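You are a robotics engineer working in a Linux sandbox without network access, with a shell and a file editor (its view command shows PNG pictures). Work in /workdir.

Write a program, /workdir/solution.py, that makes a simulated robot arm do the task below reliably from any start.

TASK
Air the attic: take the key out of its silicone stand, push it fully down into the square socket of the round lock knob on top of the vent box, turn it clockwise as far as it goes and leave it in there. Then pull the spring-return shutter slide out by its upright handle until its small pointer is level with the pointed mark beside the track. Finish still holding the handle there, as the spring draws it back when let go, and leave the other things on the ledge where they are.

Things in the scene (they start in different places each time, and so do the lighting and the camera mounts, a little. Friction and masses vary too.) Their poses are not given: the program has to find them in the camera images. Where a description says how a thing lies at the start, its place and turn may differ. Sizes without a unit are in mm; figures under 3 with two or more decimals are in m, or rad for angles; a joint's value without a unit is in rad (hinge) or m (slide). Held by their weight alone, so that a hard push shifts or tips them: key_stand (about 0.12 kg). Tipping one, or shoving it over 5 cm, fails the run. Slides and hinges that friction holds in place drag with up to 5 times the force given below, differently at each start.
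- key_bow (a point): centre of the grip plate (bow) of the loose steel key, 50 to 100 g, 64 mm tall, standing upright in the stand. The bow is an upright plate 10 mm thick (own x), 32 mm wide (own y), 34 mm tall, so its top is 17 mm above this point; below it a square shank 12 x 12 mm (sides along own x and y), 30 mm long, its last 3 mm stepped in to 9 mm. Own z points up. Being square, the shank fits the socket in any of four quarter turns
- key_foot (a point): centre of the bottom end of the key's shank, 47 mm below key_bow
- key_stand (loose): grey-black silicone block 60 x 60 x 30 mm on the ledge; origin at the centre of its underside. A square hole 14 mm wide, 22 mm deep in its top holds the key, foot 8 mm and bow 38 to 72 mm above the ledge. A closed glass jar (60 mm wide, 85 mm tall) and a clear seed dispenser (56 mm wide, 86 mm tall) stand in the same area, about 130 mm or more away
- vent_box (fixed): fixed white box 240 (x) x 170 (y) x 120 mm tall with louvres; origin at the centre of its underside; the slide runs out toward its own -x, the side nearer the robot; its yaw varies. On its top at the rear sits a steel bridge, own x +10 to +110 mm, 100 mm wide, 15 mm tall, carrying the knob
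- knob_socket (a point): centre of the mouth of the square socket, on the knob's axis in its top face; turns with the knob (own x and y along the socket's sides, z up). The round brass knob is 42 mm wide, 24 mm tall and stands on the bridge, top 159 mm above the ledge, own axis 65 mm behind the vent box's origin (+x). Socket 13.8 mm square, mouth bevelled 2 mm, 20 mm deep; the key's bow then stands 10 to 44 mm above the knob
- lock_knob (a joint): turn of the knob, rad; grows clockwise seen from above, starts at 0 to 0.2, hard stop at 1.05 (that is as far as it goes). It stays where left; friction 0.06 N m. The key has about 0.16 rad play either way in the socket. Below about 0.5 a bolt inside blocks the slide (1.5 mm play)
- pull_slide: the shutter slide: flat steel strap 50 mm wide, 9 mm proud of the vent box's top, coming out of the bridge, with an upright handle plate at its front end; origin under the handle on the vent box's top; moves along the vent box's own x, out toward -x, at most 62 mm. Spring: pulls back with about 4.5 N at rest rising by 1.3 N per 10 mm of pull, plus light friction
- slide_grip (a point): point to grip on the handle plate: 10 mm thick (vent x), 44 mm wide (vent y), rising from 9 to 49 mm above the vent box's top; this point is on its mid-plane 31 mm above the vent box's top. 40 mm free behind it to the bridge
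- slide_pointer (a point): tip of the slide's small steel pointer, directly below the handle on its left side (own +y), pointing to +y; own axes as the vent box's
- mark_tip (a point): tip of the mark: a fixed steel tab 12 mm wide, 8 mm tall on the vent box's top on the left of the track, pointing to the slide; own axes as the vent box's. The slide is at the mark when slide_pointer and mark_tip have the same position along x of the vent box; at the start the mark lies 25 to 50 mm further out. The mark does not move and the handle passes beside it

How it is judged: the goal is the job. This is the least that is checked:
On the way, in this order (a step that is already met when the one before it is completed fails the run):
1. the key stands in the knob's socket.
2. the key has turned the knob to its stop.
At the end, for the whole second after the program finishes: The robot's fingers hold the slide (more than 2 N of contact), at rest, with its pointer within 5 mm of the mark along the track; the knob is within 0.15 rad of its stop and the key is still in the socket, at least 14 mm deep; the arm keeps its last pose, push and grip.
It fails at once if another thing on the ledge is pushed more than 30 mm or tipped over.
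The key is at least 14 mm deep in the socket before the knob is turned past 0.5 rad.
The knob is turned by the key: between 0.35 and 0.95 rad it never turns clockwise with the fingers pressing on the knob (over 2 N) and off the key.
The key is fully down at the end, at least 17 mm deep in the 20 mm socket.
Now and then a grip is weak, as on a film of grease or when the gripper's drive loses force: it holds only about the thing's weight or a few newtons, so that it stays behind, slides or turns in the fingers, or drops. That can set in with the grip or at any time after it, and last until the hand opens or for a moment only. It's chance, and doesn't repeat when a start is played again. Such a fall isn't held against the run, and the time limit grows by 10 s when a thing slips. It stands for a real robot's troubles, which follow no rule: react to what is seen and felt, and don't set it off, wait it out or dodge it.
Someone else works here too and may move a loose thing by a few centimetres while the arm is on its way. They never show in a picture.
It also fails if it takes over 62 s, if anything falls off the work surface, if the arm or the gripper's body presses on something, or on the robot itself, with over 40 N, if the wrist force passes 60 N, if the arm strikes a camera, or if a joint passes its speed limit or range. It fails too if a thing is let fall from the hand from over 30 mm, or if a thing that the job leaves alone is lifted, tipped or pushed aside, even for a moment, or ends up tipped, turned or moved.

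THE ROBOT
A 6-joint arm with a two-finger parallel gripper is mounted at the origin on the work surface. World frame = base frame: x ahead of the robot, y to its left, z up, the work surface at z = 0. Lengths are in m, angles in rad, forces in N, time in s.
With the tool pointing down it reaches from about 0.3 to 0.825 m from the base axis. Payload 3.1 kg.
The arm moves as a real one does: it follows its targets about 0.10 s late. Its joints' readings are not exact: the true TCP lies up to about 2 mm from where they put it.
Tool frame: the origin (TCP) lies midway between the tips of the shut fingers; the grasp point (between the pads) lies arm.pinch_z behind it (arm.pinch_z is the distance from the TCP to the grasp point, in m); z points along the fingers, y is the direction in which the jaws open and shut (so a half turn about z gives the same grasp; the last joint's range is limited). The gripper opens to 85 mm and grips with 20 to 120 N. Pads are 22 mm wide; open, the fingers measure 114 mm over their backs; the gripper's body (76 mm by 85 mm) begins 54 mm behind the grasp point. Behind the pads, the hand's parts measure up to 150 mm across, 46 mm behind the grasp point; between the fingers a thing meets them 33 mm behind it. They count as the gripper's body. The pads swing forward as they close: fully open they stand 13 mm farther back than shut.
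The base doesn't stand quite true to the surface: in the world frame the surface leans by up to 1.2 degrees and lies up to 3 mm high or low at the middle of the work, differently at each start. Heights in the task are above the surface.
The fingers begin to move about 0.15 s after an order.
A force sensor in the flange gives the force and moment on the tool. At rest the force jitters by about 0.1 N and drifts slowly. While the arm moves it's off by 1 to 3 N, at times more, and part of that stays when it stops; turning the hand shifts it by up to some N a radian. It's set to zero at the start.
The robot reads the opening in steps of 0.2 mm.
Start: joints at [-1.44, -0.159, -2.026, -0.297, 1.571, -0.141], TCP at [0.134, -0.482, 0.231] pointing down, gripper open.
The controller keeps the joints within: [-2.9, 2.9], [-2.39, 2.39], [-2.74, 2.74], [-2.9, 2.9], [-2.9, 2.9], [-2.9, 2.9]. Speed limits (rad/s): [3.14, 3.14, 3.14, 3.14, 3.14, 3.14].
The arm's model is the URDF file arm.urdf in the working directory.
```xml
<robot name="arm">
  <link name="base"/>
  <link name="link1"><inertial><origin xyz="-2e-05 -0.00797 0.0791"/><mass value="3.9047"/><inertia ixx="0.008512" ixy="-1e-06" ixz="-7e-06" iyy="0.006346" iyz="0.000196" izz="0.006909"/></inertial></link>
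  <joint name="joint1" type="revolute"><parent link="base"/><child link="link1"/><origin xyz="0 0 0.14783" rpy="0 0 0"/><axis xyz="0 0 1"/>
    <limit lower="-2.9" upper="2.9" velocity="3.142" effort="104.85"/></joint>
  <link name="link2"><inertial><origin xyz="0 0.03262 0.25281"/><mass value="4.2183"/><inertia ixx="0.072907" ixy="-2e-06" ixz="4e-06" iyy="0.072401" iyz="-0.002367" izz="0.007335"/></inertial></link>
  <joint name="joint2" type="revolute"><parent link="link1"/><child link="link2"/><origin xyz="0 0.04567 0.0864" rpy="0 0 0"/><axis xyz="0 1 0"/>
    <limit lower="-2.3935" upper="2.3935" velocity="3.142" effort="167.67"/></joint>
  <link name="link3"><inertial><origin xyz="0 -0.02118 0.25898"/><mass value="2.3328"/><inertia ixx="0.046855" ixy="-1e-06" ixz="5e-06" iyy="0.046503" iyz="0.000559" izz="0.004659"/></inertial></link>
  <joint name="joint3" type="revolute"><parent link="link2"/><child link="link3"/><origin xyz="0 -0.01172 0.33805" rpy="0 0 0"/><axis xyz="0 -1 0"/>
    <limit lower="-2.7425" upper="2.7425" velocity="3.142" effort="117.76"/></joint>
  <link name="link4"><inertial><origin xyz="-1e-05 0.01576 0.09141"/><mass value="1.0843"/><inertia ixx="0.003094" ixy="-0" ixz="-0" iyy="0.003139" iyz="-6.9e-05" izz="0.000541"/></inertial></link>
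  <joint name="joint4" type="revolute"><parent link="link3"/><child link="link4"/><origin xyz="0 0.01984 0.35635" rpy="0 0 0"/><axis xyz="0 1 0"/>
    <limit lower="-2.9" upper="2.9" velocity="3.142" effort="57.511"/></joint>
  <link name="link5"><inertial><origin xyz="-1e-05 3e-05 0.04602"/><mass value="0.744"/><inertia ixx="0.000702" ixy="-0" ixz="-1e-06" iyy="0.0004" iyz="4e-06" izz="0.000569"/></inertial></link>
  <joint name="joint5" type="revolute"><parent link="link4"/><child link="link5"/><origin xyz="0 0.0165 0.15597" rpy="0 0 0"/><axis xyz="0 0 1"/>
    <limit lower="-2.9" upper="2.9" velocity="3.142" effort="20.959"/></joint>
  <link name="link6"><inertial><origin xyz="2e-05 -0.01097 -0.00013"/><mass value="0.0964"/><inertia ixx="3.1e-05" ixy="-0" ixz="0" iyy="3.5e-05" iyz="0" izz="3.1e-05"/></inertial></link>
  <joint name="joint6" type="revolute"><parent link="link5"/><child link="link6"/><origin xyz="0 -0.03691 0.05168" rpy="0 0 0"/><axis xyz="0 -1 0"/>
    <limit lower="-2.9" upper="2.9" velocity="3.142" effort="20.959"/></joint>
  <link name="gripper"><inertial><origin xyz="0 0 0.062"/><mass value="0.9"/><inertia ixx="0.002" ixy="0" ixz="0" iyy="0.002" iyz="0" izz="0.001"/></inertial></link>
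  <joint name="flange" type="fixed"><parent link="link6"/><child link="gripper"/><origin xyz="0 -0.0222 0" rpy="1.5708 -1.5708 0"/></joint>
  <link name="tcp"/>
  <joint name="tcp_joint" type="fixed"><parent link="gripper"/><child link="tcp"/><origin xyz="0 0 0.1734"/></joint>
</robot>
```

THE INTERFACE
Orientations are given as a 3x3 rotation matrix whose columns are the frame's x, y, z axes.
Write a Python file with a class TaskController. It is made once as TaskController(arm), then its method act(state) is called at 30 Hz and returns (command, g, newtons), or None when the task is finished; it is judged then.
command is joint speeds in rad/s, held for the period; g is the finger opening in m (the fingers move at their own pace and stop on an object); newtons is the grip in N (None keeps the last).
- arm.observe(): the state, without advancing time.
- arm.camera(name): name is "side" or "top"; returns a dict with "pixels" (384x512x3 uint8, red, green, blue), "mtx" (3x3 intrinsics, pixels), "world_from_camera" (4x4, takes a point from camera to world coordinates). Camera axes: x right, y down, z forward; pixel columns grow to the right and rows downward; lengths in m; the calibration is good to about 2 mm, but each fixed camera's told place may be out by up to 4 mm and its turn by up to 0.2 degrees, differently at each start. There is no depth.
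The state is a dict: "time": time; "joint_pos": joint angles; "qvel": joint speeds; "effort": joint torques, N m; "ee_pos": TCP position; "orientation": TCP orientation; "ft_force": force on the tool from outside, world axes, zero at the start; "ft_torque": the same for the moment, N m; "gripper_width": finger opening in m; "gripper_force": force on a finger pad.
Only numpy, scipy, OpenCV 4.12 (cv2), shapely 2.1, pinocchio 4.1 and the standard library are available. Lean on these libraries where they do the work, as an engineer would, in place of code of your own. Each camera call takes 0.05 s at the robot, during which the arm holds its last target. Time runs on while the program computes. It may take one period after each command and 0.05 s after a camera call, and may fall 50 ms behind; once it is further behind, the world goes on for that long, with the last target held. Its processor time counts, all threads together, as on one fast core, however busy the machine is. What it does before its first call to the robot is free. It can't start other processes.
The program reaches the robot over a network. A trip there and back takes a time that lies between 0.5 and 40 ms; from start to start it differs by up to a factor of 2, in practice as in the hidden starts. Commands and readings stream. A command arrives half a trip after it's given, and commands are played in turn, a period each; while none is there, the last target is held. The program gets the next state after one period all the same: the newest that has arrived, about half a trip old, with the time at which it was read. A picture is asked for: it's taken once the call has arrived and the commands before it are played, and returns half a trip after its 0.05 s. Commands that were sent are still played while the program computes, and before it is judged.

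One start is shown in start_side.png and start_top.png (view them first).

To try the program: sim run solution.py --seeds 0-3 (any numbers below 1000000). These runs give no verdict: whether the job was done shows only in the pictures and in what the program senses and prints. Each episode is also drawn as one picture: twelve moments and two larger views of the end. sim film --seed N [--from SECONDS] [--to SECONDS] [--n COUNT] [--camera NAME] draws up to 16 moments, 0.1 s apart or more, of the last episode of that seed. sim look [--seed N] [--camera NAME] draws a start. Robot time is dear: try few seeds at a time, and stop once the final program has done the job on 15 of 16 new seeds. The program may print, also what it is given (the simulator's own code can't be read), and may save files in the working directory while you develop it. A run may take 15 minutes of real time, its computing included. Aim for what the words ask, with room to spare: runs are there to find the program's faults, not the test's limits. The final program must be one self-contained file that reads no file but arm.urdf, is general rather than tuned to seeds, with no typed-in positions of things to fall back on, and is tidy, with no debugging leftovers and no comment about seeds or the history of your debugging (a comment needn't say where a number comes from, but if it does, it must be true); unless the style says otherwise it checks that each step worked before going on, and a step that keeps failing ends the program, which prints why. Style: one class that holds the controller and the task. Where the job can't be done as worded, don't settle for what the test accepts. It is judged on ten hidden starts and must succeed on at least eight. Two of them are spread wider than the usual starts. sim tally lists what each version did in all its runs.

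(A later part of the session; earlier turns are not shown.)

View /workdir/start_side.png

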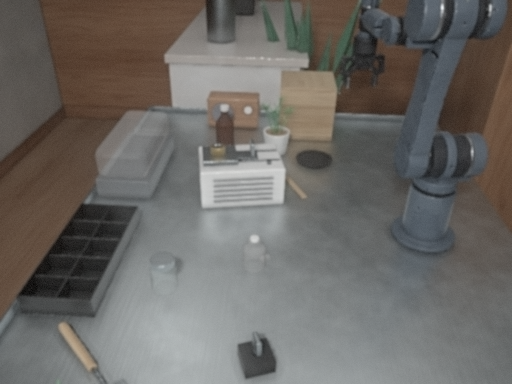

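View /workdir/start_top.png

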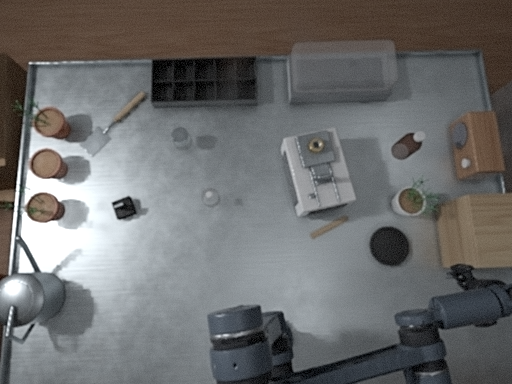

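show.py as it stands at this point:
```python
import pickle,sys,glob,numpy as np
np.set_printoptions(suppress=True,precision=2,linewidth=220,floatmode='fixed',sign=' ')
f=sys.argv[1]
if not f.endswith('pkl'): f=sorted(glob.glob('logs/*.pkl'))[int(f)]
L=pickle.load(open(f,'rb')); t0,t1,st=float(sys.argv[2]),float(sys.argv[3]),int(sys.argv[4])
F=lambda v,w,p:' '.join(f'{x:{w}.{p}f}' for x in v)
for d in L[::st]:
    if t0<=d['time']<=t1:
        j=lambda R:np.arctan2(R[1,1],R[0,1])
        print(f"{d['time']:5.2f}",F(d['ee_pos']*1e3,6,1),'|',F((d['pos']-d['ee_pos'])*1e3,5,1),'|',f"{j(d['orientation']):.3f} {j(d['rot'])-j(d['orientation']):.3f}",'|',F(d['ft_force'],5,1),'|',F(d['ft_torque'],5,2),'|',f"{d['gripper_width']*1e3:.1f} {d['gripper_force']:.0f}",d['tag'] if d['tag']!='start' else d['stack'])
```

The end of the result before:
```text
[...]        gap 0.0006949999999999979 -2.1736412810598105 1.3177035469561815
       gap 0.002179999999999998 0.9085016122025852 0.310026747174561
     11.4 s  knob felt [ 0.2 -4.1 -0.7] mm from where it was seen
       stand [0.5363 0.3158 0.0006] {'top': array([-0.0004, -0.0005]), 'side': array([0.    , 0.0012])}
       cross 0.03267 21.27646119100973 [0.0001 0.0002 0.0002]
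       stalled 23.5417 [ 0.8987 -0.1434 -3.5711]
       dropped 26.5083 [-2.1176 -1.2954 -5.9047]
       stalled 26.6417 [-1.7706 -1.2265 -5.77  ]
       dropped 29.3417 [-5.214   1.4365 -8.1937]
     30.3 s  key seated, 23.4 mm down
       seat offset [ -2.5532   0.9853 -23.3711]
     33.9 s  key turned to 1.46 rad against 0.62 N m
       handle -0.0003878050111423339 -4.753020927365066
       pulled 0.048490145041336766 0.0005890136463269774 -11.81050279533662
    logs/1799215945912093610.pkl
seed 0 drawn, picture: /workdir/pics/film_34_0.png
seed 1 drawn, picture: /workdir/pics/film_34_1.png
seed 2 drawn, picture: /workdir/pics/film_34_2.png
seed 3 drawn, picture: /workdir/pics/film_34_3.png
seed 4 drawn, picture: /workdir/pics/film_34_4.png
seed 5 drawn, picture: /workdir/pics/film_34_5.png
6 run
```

```bash
cd /workdir; echo seed0; python show.py logs/1799215894169155539.pkl 29.3 30.9 2 | cut -c1-140; echo seed2; python show.py logs/1799215894461626557.pkl 16.8 18.2 3| cut -c1-140; echo seed3; python show.py logs/1799215894186550887.pkl 17.8 19.2 2| cut -c1-140; echo seed5;  python show.py logs/1799215945912093610.pkl 14.5 16.2 2| cut -c1-140; python show.py logs/1799215945912093610.pkl 23.2 30.4 3| cut -c1-120
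```

```text
seed0
29.32  578.2  -90.6  174.3 |   0.3   0.3   0.9 | -1.956 0.001 |  -5.9  -1.3  -0.2 | -0.04  0.21  0.03 | 13.2 0 turn_key/grip_plate/set_finge
29.38  578.2  -90.5  174.4 |   0.2   0.2   0.8 | -1.955 0.000 |  -7.6  -1.0   1.2 |  0.04  0.47  0.03 | 8.9 70 turn_key/grip_plate/set_finge
29.45  578.3  -90.5  174.4 |   0.2   0.2   0.8 | -1.955 0.000 |  -7.9  -0.6   1.9 |  0.08  0.63  0.02 | 8.9 70 turn_key/grip_plate/set_finge
29.52  578.3  -90.6  174.4 |   0.2   0.3   0.8 | -1.955 -0.053 |  -7.8  -0.2   1.8 |  0.13  0.56  0.02 | 8.9 70 turn_key
29.58  578.3  -90.6  174.4 |   0.2   0.3   0.8 | -1.975 -0.087 |  -6.4  -0.5   0.7 |  0.06  0.16  0.04 | 8.9 70 turn_key
29.65  578.3  -90.6  174.3 |   0.2   0.3   0.9 | -2.019 -0.096 |  -5.5  -0.7  -0.5 |  0.05  0.15  0.04 | 9.7 21 turn_key
29.72  578.3  -90.4  174.3 |   0.2   0.1   0.9 | -2.069 -0.099 |  -5.0   0.4  -0.9 |  0.23  0.08  0.04 | 9.9 5 turn_key
29.78  578.3  -90.3  174.3 |   0.2  -0.0   0.9 | -2.122 -0.100 |  -5.0   2.1   0.4 |  0.39  0.00  0.06 | 9.9 4 turn_key
29.85  578.4  -90.0  174.3 |   0.1  -0.3   0.9 | -2.174 -0.101 |  -3.5   1.8  -0.9 |  0.35 -0.03  0.04 | 9.9 4 turn_key
29.92  578.3  -90.0  174.3 |   0.1  -0.3   0.9 | -2.221 -0.107 |  -3.9   1.5  -0.8 |  0.25  0.03  0.12 | 10.2 4 turn_key
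29.98  578.3  -90.0  174.3 |   0.1  -0.3   0.9 | -2.274 -0.107 |  -2.8   1.1  -0.3 |  0.18  0.02  0.11 | 11.2 4 turn_key
30.05  578.3  -90.1  174.3 |   0.1  -0.2   0.9 | -2.328 -0.107 |  -3.0   0.6  -0.6 |  0.16  0.02  0.10 | 12.4 4 turn_key
30.12  578.3  -90.1  174.3 |   0.2  -0.2   0.9 | -2.381 -0.054 |  -3.4   0.5   0.4 |  0.17  0.03  0.11 | 13.7 4 turn_key/wait
30.18  578.5  -90.1  174.4 |   0.0  -0.2   0.7 | -2.410 -0.025 |   1.9  -1.8  -2.6 | -0.14 -0.84  0.42 | 10.2 40 turn_key/wait
30.25  578.5  -90.0  174.6 |  -0.1  -0.3   0.6 | -2.422 -0.013 |  -3.5   1.3   1.0 |  0.25  0.14  0.29 | 8.1 117 turn_key/wait
30.32  578.5  -90.0  174.6 |  -0.0  -0.3   0.6 | -2.427 -0.001 |  -3.0   1.1   0.7 |  0.22 -0.01  0.29 | 8.1 117 turn_key/move
30.38  578.5  -90.0  174.6 |  -0.0  -0.3   0.6 | -2.428 0.029 |  -3.0   1.1   0.6 |  0.23  0.08  0.29 | 8.1 117 turn_key/move
30.45  578.5  -90.0  174.6 |  -0.1  -0.3   0.6 | -2.418 0.053 |  -2.8   1.0   0.7 |  0.24  0.01  0.19 | 8.1 117 turn_key/move
30.52  578.5  -90.0  174.6 |  -0.0  -0.3   0.6 | -2.390 0.043 |  -2.7   0.7   0.9 |  0.25 -0.04  0.11 | 8.1 117 turn_key/move
30.58  578.5  -90.1  174.6 |  -0.0  -0.2   0.6 | -2.364 0.018 |  -3.0   0.4   0.4 |  0.26 -0.04  0.06 | 8.1 117 turn_key/set_fingers
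30.65  578.5  -90.1  174.6 |  -0.0  -0.2   0.6 | -2.351 0.006 |  -3.0   1.1   0.7 |  0.24 -0.02  0.04 | 8.1 117 turn_key/set_fingers
30.72  578.5  -90.1  174.6 |  -0.0  -0.2   0.6 | -2.347 0.002 |  -3.5   1.3   0.8 |  0.25 -0.02  0.03 | 8.1 117 turn_key/set_fingers
30.78  578.2  -90.4  174.3 |   0.3   0.1   0.9 | -2.346 0.001 |  -4.9   0.4  -0.8 | -0.01  0.22  0.01 | 14.0 0 turn_key/set_fingers
30.85  578.3  -90.3  174.4 |   0.2  -0.0   0.8 | -2.345 0.000 |  -3.5   0.2   0.1 |  0.01  0.14  0.02 | 23.9 0 turn_key/set_fingers
seed2
16.86  379.9  270.7   42.4 |   0.2   0.2   0.5 | -0.766 0.000 |  -1.9   1.3   0.7 |  0.02  0.06 -0.00 | 12.2 1 take_key/grip_plate/set_finge
16.96  380.7  268.8   42.2 |  -0.6   2.1   0.7 | -0.768 0.002 |  -1.6   2.2  -0.0 |  0.04 -0.02  0.00 | 8.9 70 take_key/grip_plate/set_finge
17.06  380.7  268.8   42.2 |  -0.6   2.0   0.8 | -0.768 0.002 |  -1.6   2.1   0.2 | -0.02 -0.02  0.01 | 8.9 70 take_key/move
17.16  380.6  268.8   42.1 |  -0.5   2.0   2.5 | -0.768 0.002 |  -1.8   2.2  -0.6 | -0.00 -0.03  0.01 | 9.7 23 take_key/move
17.26  380.5  268.7   42.3 |  -0.4   2.1   6.4 | -0.767 0.002 |  -1.6   2.4  -1.3 | -0.00 -0.01  0.01 | 9.7 18 take_key/move
17.36  379.3  268.3   44.7 |   0.8   2.5  10.4 | -0.767 0.002 |  -1.5   3.0  -1.2 |  0.02 -0.08  0.01 | 9.7 18 take_key/move
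17.46  377.7  267.8   49.8 |   2.4   3.0  13.1 | -0.767 0.002 |  -1.3   2.1  -3.3 | -0.03 -0.07  0.01 | 9.7 17 take_key/move
17.56  378.5  268.5   58.5 |   1.6   2.4  12.2 | -0.767 0.002 |  -1.0   2.6  -0.5 |  0.01 -0.02  0.00 | 9.7 17 take_key/move
17.66  378.8  268.6   66.7 |   1.3   2.2  10.4 | -0.767 0.002 |  -2.1   1.9  -1.0 |  0.00 -0.01  0.00 | 9.7 17 take_key/move
17.76  379.2  269.0   73.9 |   0.9   1.8   7.3 | -0.767 0.002 |  -1.7   1.9  -1.5 | -0.03 -0.01 -0.00 | 9.7 17 take_key/move
17.86  379.8  269.5   79.3 |   0.3   1.4   3.5 | -0.767 0.002 |  -2.1   2.3  -0.4 | -0.01 -0.02  0.00 | 9.7 17 take_key/move
17.96  380.1  269.7   81.6 |   0.0   1.2   1.3 | -0.767 0.002 |  -1.8   2.0  -1.2 | -0.00 -0.01 -0.00 | 9.7 17 insert_key/travel
18.06  380.0  269.7   82.1 |   0.1   1.2   4.3 | -0.767 0.002 |  -1.7   2.4  -1.3 | -0.00 -0.01  0.01 | 9.7 17 insert_key/travel
18.16  379.3  269.7   84.4 |   0.8   1.2  14.3 | -0.766 0.001 |  -0.7   2.0  -1.9 | -0.02 -0.00  0.01 | 9.7 17 insert_key/travel
seed3
17.84  415.5  176.0   40.5 |   0.2  -0.0   0.2 | -0.245 0.000 |  -2.1  -1.5  -0.5 | -0.02  0.03  0.01 | 22.3 0 take_key/grip_plate/set_finge
17.91  415.4  176.0   40.3 |   0.3   0.0   0.4 | -0.245 0.000 |  -2.6  -1.6  -1.0 | -0.01  0.04  0.01 | 12.2 0 take_key/grip_plate/set_finge
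17.98  415.5  176.0   40.4 |   0.2  -0.0   0.4 | -0.245 -0.000 |  -2.5  -1.5   2.3 | -0.07  0.15  0.01 | 8.7 70 take_key/grip_plate/set_fing
18.04  415.5  176.0   40.4 |   0.2  -0.0   0.3 | -0.245 -0.000 |  -2.8  -2.0   1.3 | -0.06  0.19  0.02 | 8.7 70 take_key/grip_plate/set_fing
18.11  415.5  176.0   40.4 |   0.2  -0.0   0.5 | -0.245 0.000 |  -2.5  -2.5   1.0 | -0.05  0.04  0.01 | 8.7 70 take_key/move
18.18  415.5  176.0   40.4 |   0.2  -0.0   1.3 | -0.245 -0.000 |  -1.5  -1.7  -0.2 | -0.03 -0.04  0.01 | 9.2 52 take_key/move
18.24  415.4  176.0   40.3 |   0.3  -0.0   3.2 | -0.245 -0.000 |  -1.5  -1.9  -0.7 | -0.03 -0.03  0.00 | 9.9 7 take_key/move
18.31  415.1  175.7   40.2 |   0.6   0.3   6.3 | -0.245 0.000 |  -0.2  -1.0  -0.5 | -0.01 -0.29 -0.01 | 9.9 5 take_key/move
18.38  414.4  173.6   41.1 |   1.2   2.4   9.5 | -0.246 0.001 |  -1.2  -1.8  -1.4 | -0.09 -0.17  0.01 | 9.9 4 take_key/move
18.44  414.1  172.4   43.9 |   1.6   3.6  11.5 | -0.248 0.003 |  -1.5  -0.9  -1.2 | -0.04 -0.22  0.00 | 9.9 4 take_key/move
18.51  413.6  170.9   47.5 |   2.1   5.1  13.2 | -0.252 0.007 |  -0.8  -2.2  -1.1 | -0.06 -0.14  0.00 | 9.9 4 take_key/move
18.57  413.6  171.6   52.9 |   2.1   4.4  13.1 | -0.250 0.006 |  -1.6  -0.9  -1.3 | -0.01 -0.11  0.01 | 9.9 3 take_key/move
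18.64  413.8  171.8   58.4 |   1.8   4.2  12.4 | -0.250 0.005 |  -2.0  -1.4  -1.2 | -0.02 -0.01  0.00 | 9.9 4 take_key/move
18.71  413.8  171.9   63.5 |   1.9   4.1  11.4 | -0.250 0.005 |  -2.5  -1.0  -2.0 | -0.00  0.02  0.01 | 9.7 4 take_key/move
18.77  413.8  172.1   68.3 |   1.8   3.9   9.7 | -0.250 0.005 |  -2.3  -2.1  -1.7 | -0.04  0.04  0.01 | 9.6 4 take_key/move
18.84  414.4  172.9   72.9 |   1.3   3.1   6.1 | -0.249 0.004 |  -2.9  -1.3  -0.5 | -0.01  0.03  0.01 | 0.8 0 take_key/set_fingers
18.91  415.0  173.7   76.4 |   0.7   2.3   2.6 | -0.248 0.003 |  -1.7  -1.5  -0.1 | -0.01  0.04  0.01 | 0.0 0 take_key/set_fingers
18.98  415.2  174.3   77.7 |   0.5   1.7   1.4 | -0.247 0.002 |  -2.5  -1.7  -0.6 | -0.01  0.03  0.01 | 0.0 0 take_key/set_fingers
19.04  415.0  174.7   77.7 |   0.7   1.3   1.3 | -0.246 0.001 |  -2.4  -1.9  -0.9 | -0.03  0.04  0.01 | 5.9 0 take_key/set_fingers
19.11  415.0  175.0   77.9 |   0.7   1.0   1.2 | -0.246 0.001 |  -2.4  -1.8  -1.0 | -0.02  0.04  0.01 | 15.8 0 take_key/set_fingers
19.18  415.1  175.3   78.1 |   0.6   0.7   1.0 | -0.245 0.000 |  -2.3  -2.0  -0.8 | -0.02  0.04  0.01 | 25.7 0 take_key/set_fingers
seed5
14.51  536.0  316.5   83.1 |   0.3  -0.8 -20.9 | -1.598 -0.001 |  -1.4  -2.6   0.3 | -0.16  0.10  0.11 | 62.0 0 take_key/move
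14.57  535.7  316.4   70.7 |   0.6  -0.6 -17.4 | -1.598 -0.001 |  -0.8  -3.3   0.6 | -0.17  0.10  0.11 | 62.0 0 take_key/move
14.64  535.3  316.2   59.7 |   1.0  -0.5 -12.1 | -1.598 -0.001 |  -1.3  -3.1   0.1 | -0.15  0.12  0.12 | 62.0 0 take_key/move
14.71  535.1  316.1   51.3 |   1.2  -0.3  -6.3 | -1.598 -0.001 |  -1.4  -2.8   0.2 | -0.19  0.12  0.14 | 62.0 0 take_key/move
14.78  535.1  316.1   46.2 |   1.2  -0.4  -1.7 | -1.598 -0.001 |  -1.9  -3.1  -0.0 | -0.16  0.14  0.14 | 62.0 0 take_key/move
14.84  535.4  316.2   44.4 |   1.0  -0.5   0.2 | -1.598 -0.001 |  -1.7  -3.0   0.4 | -0.14  0.14  0.12 | 62.0 0 take_key/settle
14.91  535.8  316.4   44.5 |   0.6  -0.7   0.1 | -1.598 -0.001 |  -1.8  -2.5   0.8 | -0.14  0.14  0.13 | 62.0 0 take_key/settle
14.97  535.9  316.5   44.6 |   0.4  -0.7   0.0 | -1.598 -0.001 |  -1.9  -2.8   1.0 | -0.14  0.15  0.13 | 62.0 0 take_key/settle
15.04  535.9  316.5   44.6 |   0.4  -0.7  -0.0 | -1.598 -0.001 |  -2.0  -2.6   0.8 | -0.14  0.15  0.13 | 62.0 0 take_key/settle
15.11  536.0  316.3   44.6 |   0.4  -0.6  -0.0 | -1.598 -0.001 |  -2.1  -2.9   0.6 | -0.14  0.14  0.13 | 62.0 0 take_key/settle
15.18  535.9  316.4   44.6 |   0.4  -0.6   0.0 | -1.598 -0.001 |  -1.8  -2.9   0.8 | -0.15  0.14  0.13 | 62.0 0 take_key/settle
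15.24  536.0  316.3   44.6 |   0.4  -0.6   0.0 | -1.598 -0.001 |  -2.3  -2.6   0.9 | -0.15  0.15  0.14 | 62.0 0 take_key/set_fingers
15.31  535.9  316.4   44.6 |   0.4  -0.6  -0.0 | -1.598 -0.001 |  -2.2  -2.8   0.5 | -0.15  0.15  0.14 | 62.0 0 take_key/set_fingers
15.38  536.1  316.1   44.6 |   0.2  -0.4  -0.0 | -1.598 -0.001 |  -2.0  -2.8   0.2 | -0.15  0.15  0.13 | 60.6 0 take_key/set_fingers
15.44  536.2  315.8   44.6 |   0.1  -0.1   0.0 | -1.599 -0.000 |  -2.1  -2.7   0.2 | -0.15  0.13  0.12 | 51.3 0 take_key/set_fingers
15.51  536.3  315.7   44.6 |   0.0   0.0  -0.0 | -1.599 -0.000 |  -1.9  -2.8  -0.1 | -0.15  0.14  0.13 | 41.4 0 take_key/set_fingers
15.57  536.4  316.0   44.9 |  -0.1  -0.2  -0.3 | -1.599 -0.000 |  -1.7  -0.4   0.5 |  0.26  0.11  0.12 | 32.7 22 take_key/set_fingers
15.64  536.5  315.9   44.8 |  -0.1  -0.1  -0.3 | -1.599 -0.000 |  -1.5  -1.6   1.5 |  0.16  0.10  0.12 | 32.7 21 take_key/set_fingers
15.71  536.4  315.9   44.8 |  -0.1  -0.2  -0.2 | -1.599 -0.000 |  -2.0  -1.9   1.3 |  0.06  0.11  0.13 | 32.7 21 take_key/set_fingers
15.78  536.4  316.0   44.8 |  -0.1  -0.2  -0.2 | -1.599 -0.000 |  -1.7  -2.2   2.9 | -0.00  0.11  0.13 | 32.7 21 take_key/set_fingers
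15.84  536.5  315.9   44.7 |  -0.2  -0.2  -0.2 | -1.599 -0.000 |  -1.7  -1.7   3.5 |  0.06  0.11  0.13 | 32.7 21 take_key/set_fingers
15.91  536.2  315.5   44.0 |   0.2   0.3   0.6 | -1.599 0.000 |  -2.0  -3.0   0.0 | -0.18  0.11  0.13 | 38.6 0 take_key/set_fingers
15.97  535.7  315.3   43.3 |   0.6   0.5   1.3 | -1.599 0.000 |  -1.7  -3.0   0.3 | -0.16  0.13  0.13 | 47.4 0 take_key/move
16.04  535.8  315.2   43.3 |   0.5   0.6   1.2 | -1.600 0.007 |  -1.9  -2.8   0.1 | -0.17  0.11  0.13 | 48.0 0 take_key/move
16.11  535.8  315.2   43.3 |   0.5   0.6   1.3 | -1.600 0.029 |  -2.0  -2.6  -0.1 | -0.16  0.13  0.13 | 48.0 0 take_key/move
16.18  535.8  315.2   43.3 |   0.5   0.6   1.3 | -1.588 0.062 |  -2.0  -3.3  -0.4 | -0.20  0.11  0.13 | 48.0 0 take_key/move
23.21  628.4   14.2  193.1 |   0.1   0.0  -1.9 | -1.795 0.000 |  -1.7  -2.1  -0.5 | -0.12  0.10  0.09 | 8.9 69 insert_ke
23.31  628.4   14.2  191.1 |   0.1   0.0  -1.9 | -1.795 0.000 |  -2.5  -2.0  -0.9 | -0.11  0.14  0.10 | 8.9 69 insert_ke
23.41  628.4   14.2  189.1 |   0.1   0.1  -1.9 | -1.795 0.000 |  -2.1  -2.4   1.3 | -0.10  0.18  0.10 | 8.9 69 insert_ke
23.51  629.3   14.1  188.9 |  -0.7   0.1  -2.2 | -1.795 0.000 |  -2.6  -2.3   5.7 | -0.11  0.31  0.10 | 8.9 70 insert_ke
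23.61  629.7   14.0  188.9 |  -0.7   0.4  -2.2 | -1.792 0.067 |  -3.6  -3.1   6.1 | -0.18  0.28  0.10 | 8.9 70 insert_ke
23.71  629.9   13.8  188.9 |  -1.0   1.1  -2.2 | -1.743 0.035 |  -3.3  -2.6   7.6 | -0.21  0.19  0.12 | 8.9 70 insert_ke
23.81  629.9   13.7  188.9 |  -1.5   1.7  -2.2 | -1.720 -0.036 |  -2.0  -3.3   7.9 | -0.23  0.13  0.11 | 8.9 70 insert_k
23.91  630.0   13.9  188.9 |  -2.3   1.6  -2.2 | -1.752 -0.083 |  -2.2  -1.8   8.1 | -0.09  0.11  0.10 | 8.9 70 insert_k
24.01  629.9   14.1  188.8 |  -3.0   0.8  -2.2 | -1.821 -0.062 |  -2.8  -2.3  12.2 | -0.11  0.07  0.10 | 8.9 71 insert_k
24.11  629.9   14.2  188.7 |  -3.2  -0.3  -2.2 | -1.871 0.006 |  -2.1  -2.5  15.1 | -0.12  0.08  0.11 | 8.9 72 insert_ke
24.21  629.9   14.1  188.7 |  -2.8  -1.2  -2.2 | -1.868 0.075 |  -2.4  -2.2  15.5 | -0.12  0.04  0.10 | 8.9 72 insert_ke
24.31  629.9   13.5  188.7 |  -2.0  -1.3  -2.2 | -1.810 0.087 |  -2.2  -1.5  15.6 | -0.11  0.14  0.09 | 8.9 72 insert_ke
24.41  629.9   12.7  188.7 |  -0.8  -0.7  -2.2 | -1.744 0.036 |  -2.5  -2.0  15.8 | -0.11  0.14  0.10 | 8.9 72 insert_ke
24.51  630.0   12.5  188.7 |   0.3   0.1  -2.2 | -1.720 -0.038 |  -3.4  -2.4  14.4 | -0.17  0.29  0.11 | 8.9 72 insert_k
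24.61  630.9   12.5  188.7 |   0.2   1.2  -2.2 | -1.752 -0.084 |  -3.5  -1.7  14.1 | -0.10  0.47  0.12 | 8.9 72 insert_k
24.71  631.8   12.5  188.8 |  -0.7   2.5  -2.2 | -1.823 -0.061 |  -3.1  -1.4  13.8 | -0.05  0.32  0.10 | 8.9 72 insert_k
24.81  632.1   12.5  188.8 |  -1.7   3.8  -2.2 | -1.875 0.011 |  -1.7  -2.4  13.1 | -0.12  0.09  0.09 | 8.9 72 insert_ke
24.91  632.0   12.6  188.8 |  -3.0   4.5  -2.2 | -1.873 0.081 |  -0.8  -2.3  12.2 | -0.22 -0.10  0.08 | 8.9 72 insert_ke
25.01  631.9   12.4  188.8 |  -4.5   4.6  -2.2 | -1.814 0.092 |  -2.4  -2.1  13.3 | -0.17  0.13  0.09 | 8.9 72 insert_ke
25.11  630.9   12.3  188.8 |  -4.9   3.7  -2.2 | -1.749 0.040 |   1.2  -3.7  14.4 | -0.38 -0.43  0.08 | 8.9 72 insert_ke
25.21  629.5   12.5  188.7 |  -4.1   2.0  -2.2 | -1.724 -0.036 |   0.8  -3.5  14.3 | -0.33 -0.48  0.09 | 8.9 72 insert_k
25.31  628.6   12.7  188.6 |  -3.0  -0.0  -2.2 | -1.754 -0.084 |  -0.9  -2.4  14.3 | -0.16 -0.18  0.12 | 8.9 72 insert_k
25.41  628.5   12.9  188.5 |  -1.8  -1.7  -2.2 | -1.822 -0.062 |  -2.2  -1.4  16.0 | -0.12  0.12  0.11 | 8.9 72 insert_k
25.51  628.6   12.7  188.6 |  -0.0  -2.1  -2.2 | -1.870 0.007 |  -1.5   0.0  15.5 |  0.31  0.01  0.11 | 8.9 72 insert_ke
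25.61  629.2   12.2  188.6 |   1.4  -1.2  -2.2 | -1.866 0.075 |  -4.9  -0.4  15.6 |  0.11  0.63  0.09 | 8.9 72 insert_ke
25.71  631.1   11.6  188.8 |   0.9   0.9  -2.2 | -1.807 0.086 |  -3.2  -1.8  14.7 | -0.16  0.48  0.08 | 8.9 72 insert_ke
25.81  632.8   11.2  188.8 |  -0.3   3.4  -2.2 | -1.744 0.036 |  -4.2  -3.0  13.2 | -0.19  0.51  0.12 | 8.9 72 insert_ke
25.91  633.5   11.1  188.8 |  -1.6   5.5  -2.2 | -1.724 -0.037 |  -4.1  -2.4  13.5 | -0.16  0.55  0.11 | 8.9 72 insert_k
26.01  633.4   11.6  188.9 |  -3.2   6.5  -2.2 | -1.759 -0.080 |  -1.6  -3.6  12.0 | -0.37  0.07  0.09 | 8.9 71 insert_k
26.11  633.3   12.7  188.9 |  -5.5   5.8  -2.2 | -1.829 -0.055 |  -1.8  -3.2  13.0 | -0.38  0.07  0.09 | 8.9 71 insert_k
26.21  631.7   13.4  188.8 |  -6.0   4.1  -2.2 | -1.877 0.015 |  -0.5  -2.2  14.3 | -0.22 -0.36  0.09 | 8.9 71 insert_ke
26.31  629.3   13.6  188.7 |  -5.0   2.1  -2.2 | -1.871 0.081 |   0.4  -2.8  13.9 | -0.35 -0.48  0.08 | 8.9 72 insert_ke
26.41  627.6   13.5  188.5 |  -3.6  -0.4  -2.2 | -1.808 0.087 |   0.6  -2.5  13.4 | -0.25 -0.38  0.07 | 8.9 72 insert_ke
26.51  626.5   12.9  186.6 |   0.0   0.0  -1.4 | -1.742 -0.053 |  -2.8  -1.9  23.2 | -0.06  0.35  0.06 | 8.9 74 insert_k
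26.61  626.6   12.9  186.8 |  -0.2   0.0  -2.2 | -1.760 -0.035 |  -2.6  -1.1  13.1 | -0.09  0.29  0.09 | 8.9 71 insert_k
26.71  626.9   13.0  186.7 |  -0.1   0.1  -2.2 | -1.785 0.061 |  -6.1  -0.9  15.6 |  0.10  0.96  0.12 | 8.9 72 insert_ke
26.81  627.0   12.8  186.7 |  -0.3   0.9  -2.2 | -1.743 0.036 |  -7.6  -1.8  16.8 | -0.04  1.17  0.10 | 8.9 72 insert_ke
26.91  627.0   12.6  186.7 |  -0.9   1.5  -2.2 | -1.721 -0.036 |  -6.9  -1.6  16.9 | -0.07  1.19  0.09 | 8.9 72 insert_k
27.01  627.0   12.9  186.7 |  -1.9   1.4  -2.2 | -1.753 -0.082 |  -6.8  -0.7  16.2 |  0.04  1.23  0.12 | 8.9 72 insert_k
27.11  627.1   13.2  186.7 |  -2.9   0.4  -2.2 | -1.821 -0.062 |  -6.7   0.8  16.6 |  0.52  1.32  0.12 | 8.9 72 insert_k
27.21  626.9   13.4  186.6 |  -3.1  -0.8  -2.2 | -1.871 0.006 |  -6.4   2.4  17.6 |  0.72  1.00  0.15 | 8.9 72 insert_ke
27.31  626.8   13.4  186.6 |  -2.6  -1.8  -2.2 | -1.868 0.074 |  -4.9   1.7  17.0 |  0.63  0.70  0.12 | 8.9 72 insert_ke
27.41  626.7   13.1  186.6 |  -1.7  -2.2  -2.2 | -1.809 0.085 |  -5.1  -0.2  17.2 |  0.31  0.85  0.10 | 8.9 72 insert_ke
27.51  626.8   12.5  186.7 |  -0.5  -1.8  -2.2 | -1.743 0.035 |  -5.0   0.2  18.0 |  0.39  0.78  0.11 | 8.9 72 insert_ke
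27.61  626.8   12.4  186.7 |   0.6  -1.1  -2.2 | -1.718 -0.040 |  -5.6   0.1  16.1 |  0.36  0.93  0.09 | 8.9 72 insert_k
27.71  627.4   12.5  186.7 |   0.1  -0.2  -2.2 | -1.750 -0.086 | -14.0   1.2  20.1 |  0.64  2.69  0.16 | 8.9 72 insert_k
27.81  627.6   12.9  186.6 |  -1.1   1.0  -2.2 | -1.817 -0.066 | -15.2   3.1  19.7 |  1.10  3.00  0.18 | 8.9 73 insert_k
27.91  627.6   13.3  186.6 |  -2.8   2.1  -2.2 | -1.868 0.005 | -14.6   2.5  20.0 |  0.87  2.87  0.15 | 8.9 73 insert_ke
28.01  627.4   13.5  186.6 |  -4.7   2.6  -2.2 | -1.867 0.075 | -10.8  -0.2  18.9 |  0.33  2.01  0.10 | 8.9 72 insert_ke
28.11  626.2   13.4  186.7 |  -5.2   2.6  -2.2 | -1.810 0.087 |  -0.2  -2.4  14.3 | -0.16 -0.24  0.09 | 8.9 72 insert_ke
28.21  624.6   13.3  186.5 |  -5.0   1.8  -2.2 | -1.744 0.036 |   0.3  -2.1  14.3 | -0.29 -0.35  0.10 | 8.9 72 insert_ke
28.31  623.3   13.3  186.5 |  -4.3   0.2  -2.2 | -1.719 -0.040 |   1.1  -2.5  13.9 | -0.27 -0.45  0.10 | 8.9 72 insert_k
28.41  622.7   13.4  186.6 |  -3.3  -1.6  -2.2 | -1.750 -0.088 |   5.2  -2.6  12.5 | -0.25 -1.33  0.13 | 8.9 71 insert_k
28.51  622.6   13.5  186.7 |  -1.9  -3.2  -2.2 | -1.817 -0.067 |  -3.8   1.8  17.2 |  0.71  0.52  0.13 | 8.9 72 insert_k
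28.61  622.8   13.4  186.7 |  -0.2  -3.5  -2.2 | -1.864 0.001 |   1.3   4.4  15.1 |  1.33 -0.62  0.16 | 8.9 72 insert_ke
28.71  623.4   13.3  186.7 |   1.1  -2.7  -2.2 | -1.860 0.069 |  -4.1   4.2  13.9 |  1.29  0.51  0.12 | 8.9 72 insert_ke
28.81  625.1   12.9  186.6 |   0.8  -0.6  -2.2 | -1.802 0.080 |  -5.4   2.7  14.8 |  0.94  0.72  0.13 | 8.9 72 insert_ke
28.91  626.7   12.4  186.7 |  -0.2   2.0  -2.2 | -1.739 0.031 |  -5.2   1.2  14.3 |  0.66  0.78  0.13 | 8.9 72 insert_ke
29.01  627.0   12.5  186.7 |  -1.6   4.0  -2.2 | -1.719 -0.042 |  -9.6  -1.0  16.4 |  0.05  1.75  0.10 | 8.9 72 insert_k
29.11  627.0   12.9  186.7 |  -3.5   5.0  -2.2 | -1.755 -0.084 |  -8.1  -2.2  15.1 | -0.09  1.37  0.12 | 8.9 72 insert_k
29.21  626.7   13.7  186.7 |  -5.6   4.6  -2.2 | -1.825 -0.059 |  -2.6  -1.9  14.4 | -0.15  0.39  0.10 | 8.9 72 insert_k
29.31  624.6   15.3  186.1 |  -5.8   2.1  -2.2 | -1.873 0.011 |  -0.7  -1.5  10.3 | -0.08 -0.27  0.10 | 8.9 71 insert_ke
29.41  623.1   15.6  183.4 |   1.8   0.1  -1.4 | -1.854 0.059 |  15.9  -2.2  -2.9 | -0.06 -3.80  0.20 | 8.9 69 insert_ke
29.51  623.7   15.3  180.3 |   2.1   0.3  -0.3 | -1.807 0.012 |   9.9  -1.6   0.9 | -0.17 -2.38  0.17 | 8.9 70 insert_ke
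29.61  624.1   15.3  177.6 |   2.1   0.3   0.3 | -1.799 0.004 |   4.9  -2.5   0.9 | -0.13 -1.42  0.15 | 8.9 70 insert_ke
29.71  624.4   15.3  175.5 |   1.9   0.3   0.5 | -1.798 0.003 |   1.0  -2.1   0.5 | -0.03 -0.58  0.13 | 8.9 69 insert_ke
29.81  624.8   15.3  173.8 |   1.5   0.3   0.1 | -1.798 0.002 |  -2.8  -1.7  -0.5 |  0.02  0.14  0.12 | 8.9 69 insert_ke
29.91  625.7   15.2  173.2 |   0.7   0.5  -1.2 | -1.797 0.002 |  -6.1  -1.5   1.0 |  0.13  0.94  0.14 | 8.9 69 insert_ke
30.01  625.9   15.2  171.7 |   0.1   0.5  -1.8 | -1.797 0.002 |  -8.7  -1.0   1.5 |  0.24  1.72  0.13 | 8.9 70 insert_ke
30.11  625.8   15.2  169.9 |  -0.1   0.4  -1.9 | -1.797 0.002 |  -7.8   0.1   1.1 |  0.29  1.39  0.13 | 8.9 70 insert_ke
30.21  626.0   15.2  169.2 |  -0.8   0.4  -2.2 | -1.797 0.002 | -13.0  -0.5   8.7 |  0.29  2.70  0.13 | 8.9 71 insert_ke
30.31  626.0   15.2  169.1 |   0.0   0.0   0.0 | -1.797 0.002 | -15.9  -0.1  14.0 |  0.36  3.23  0.14 | 8.9 71 insert_ke
```

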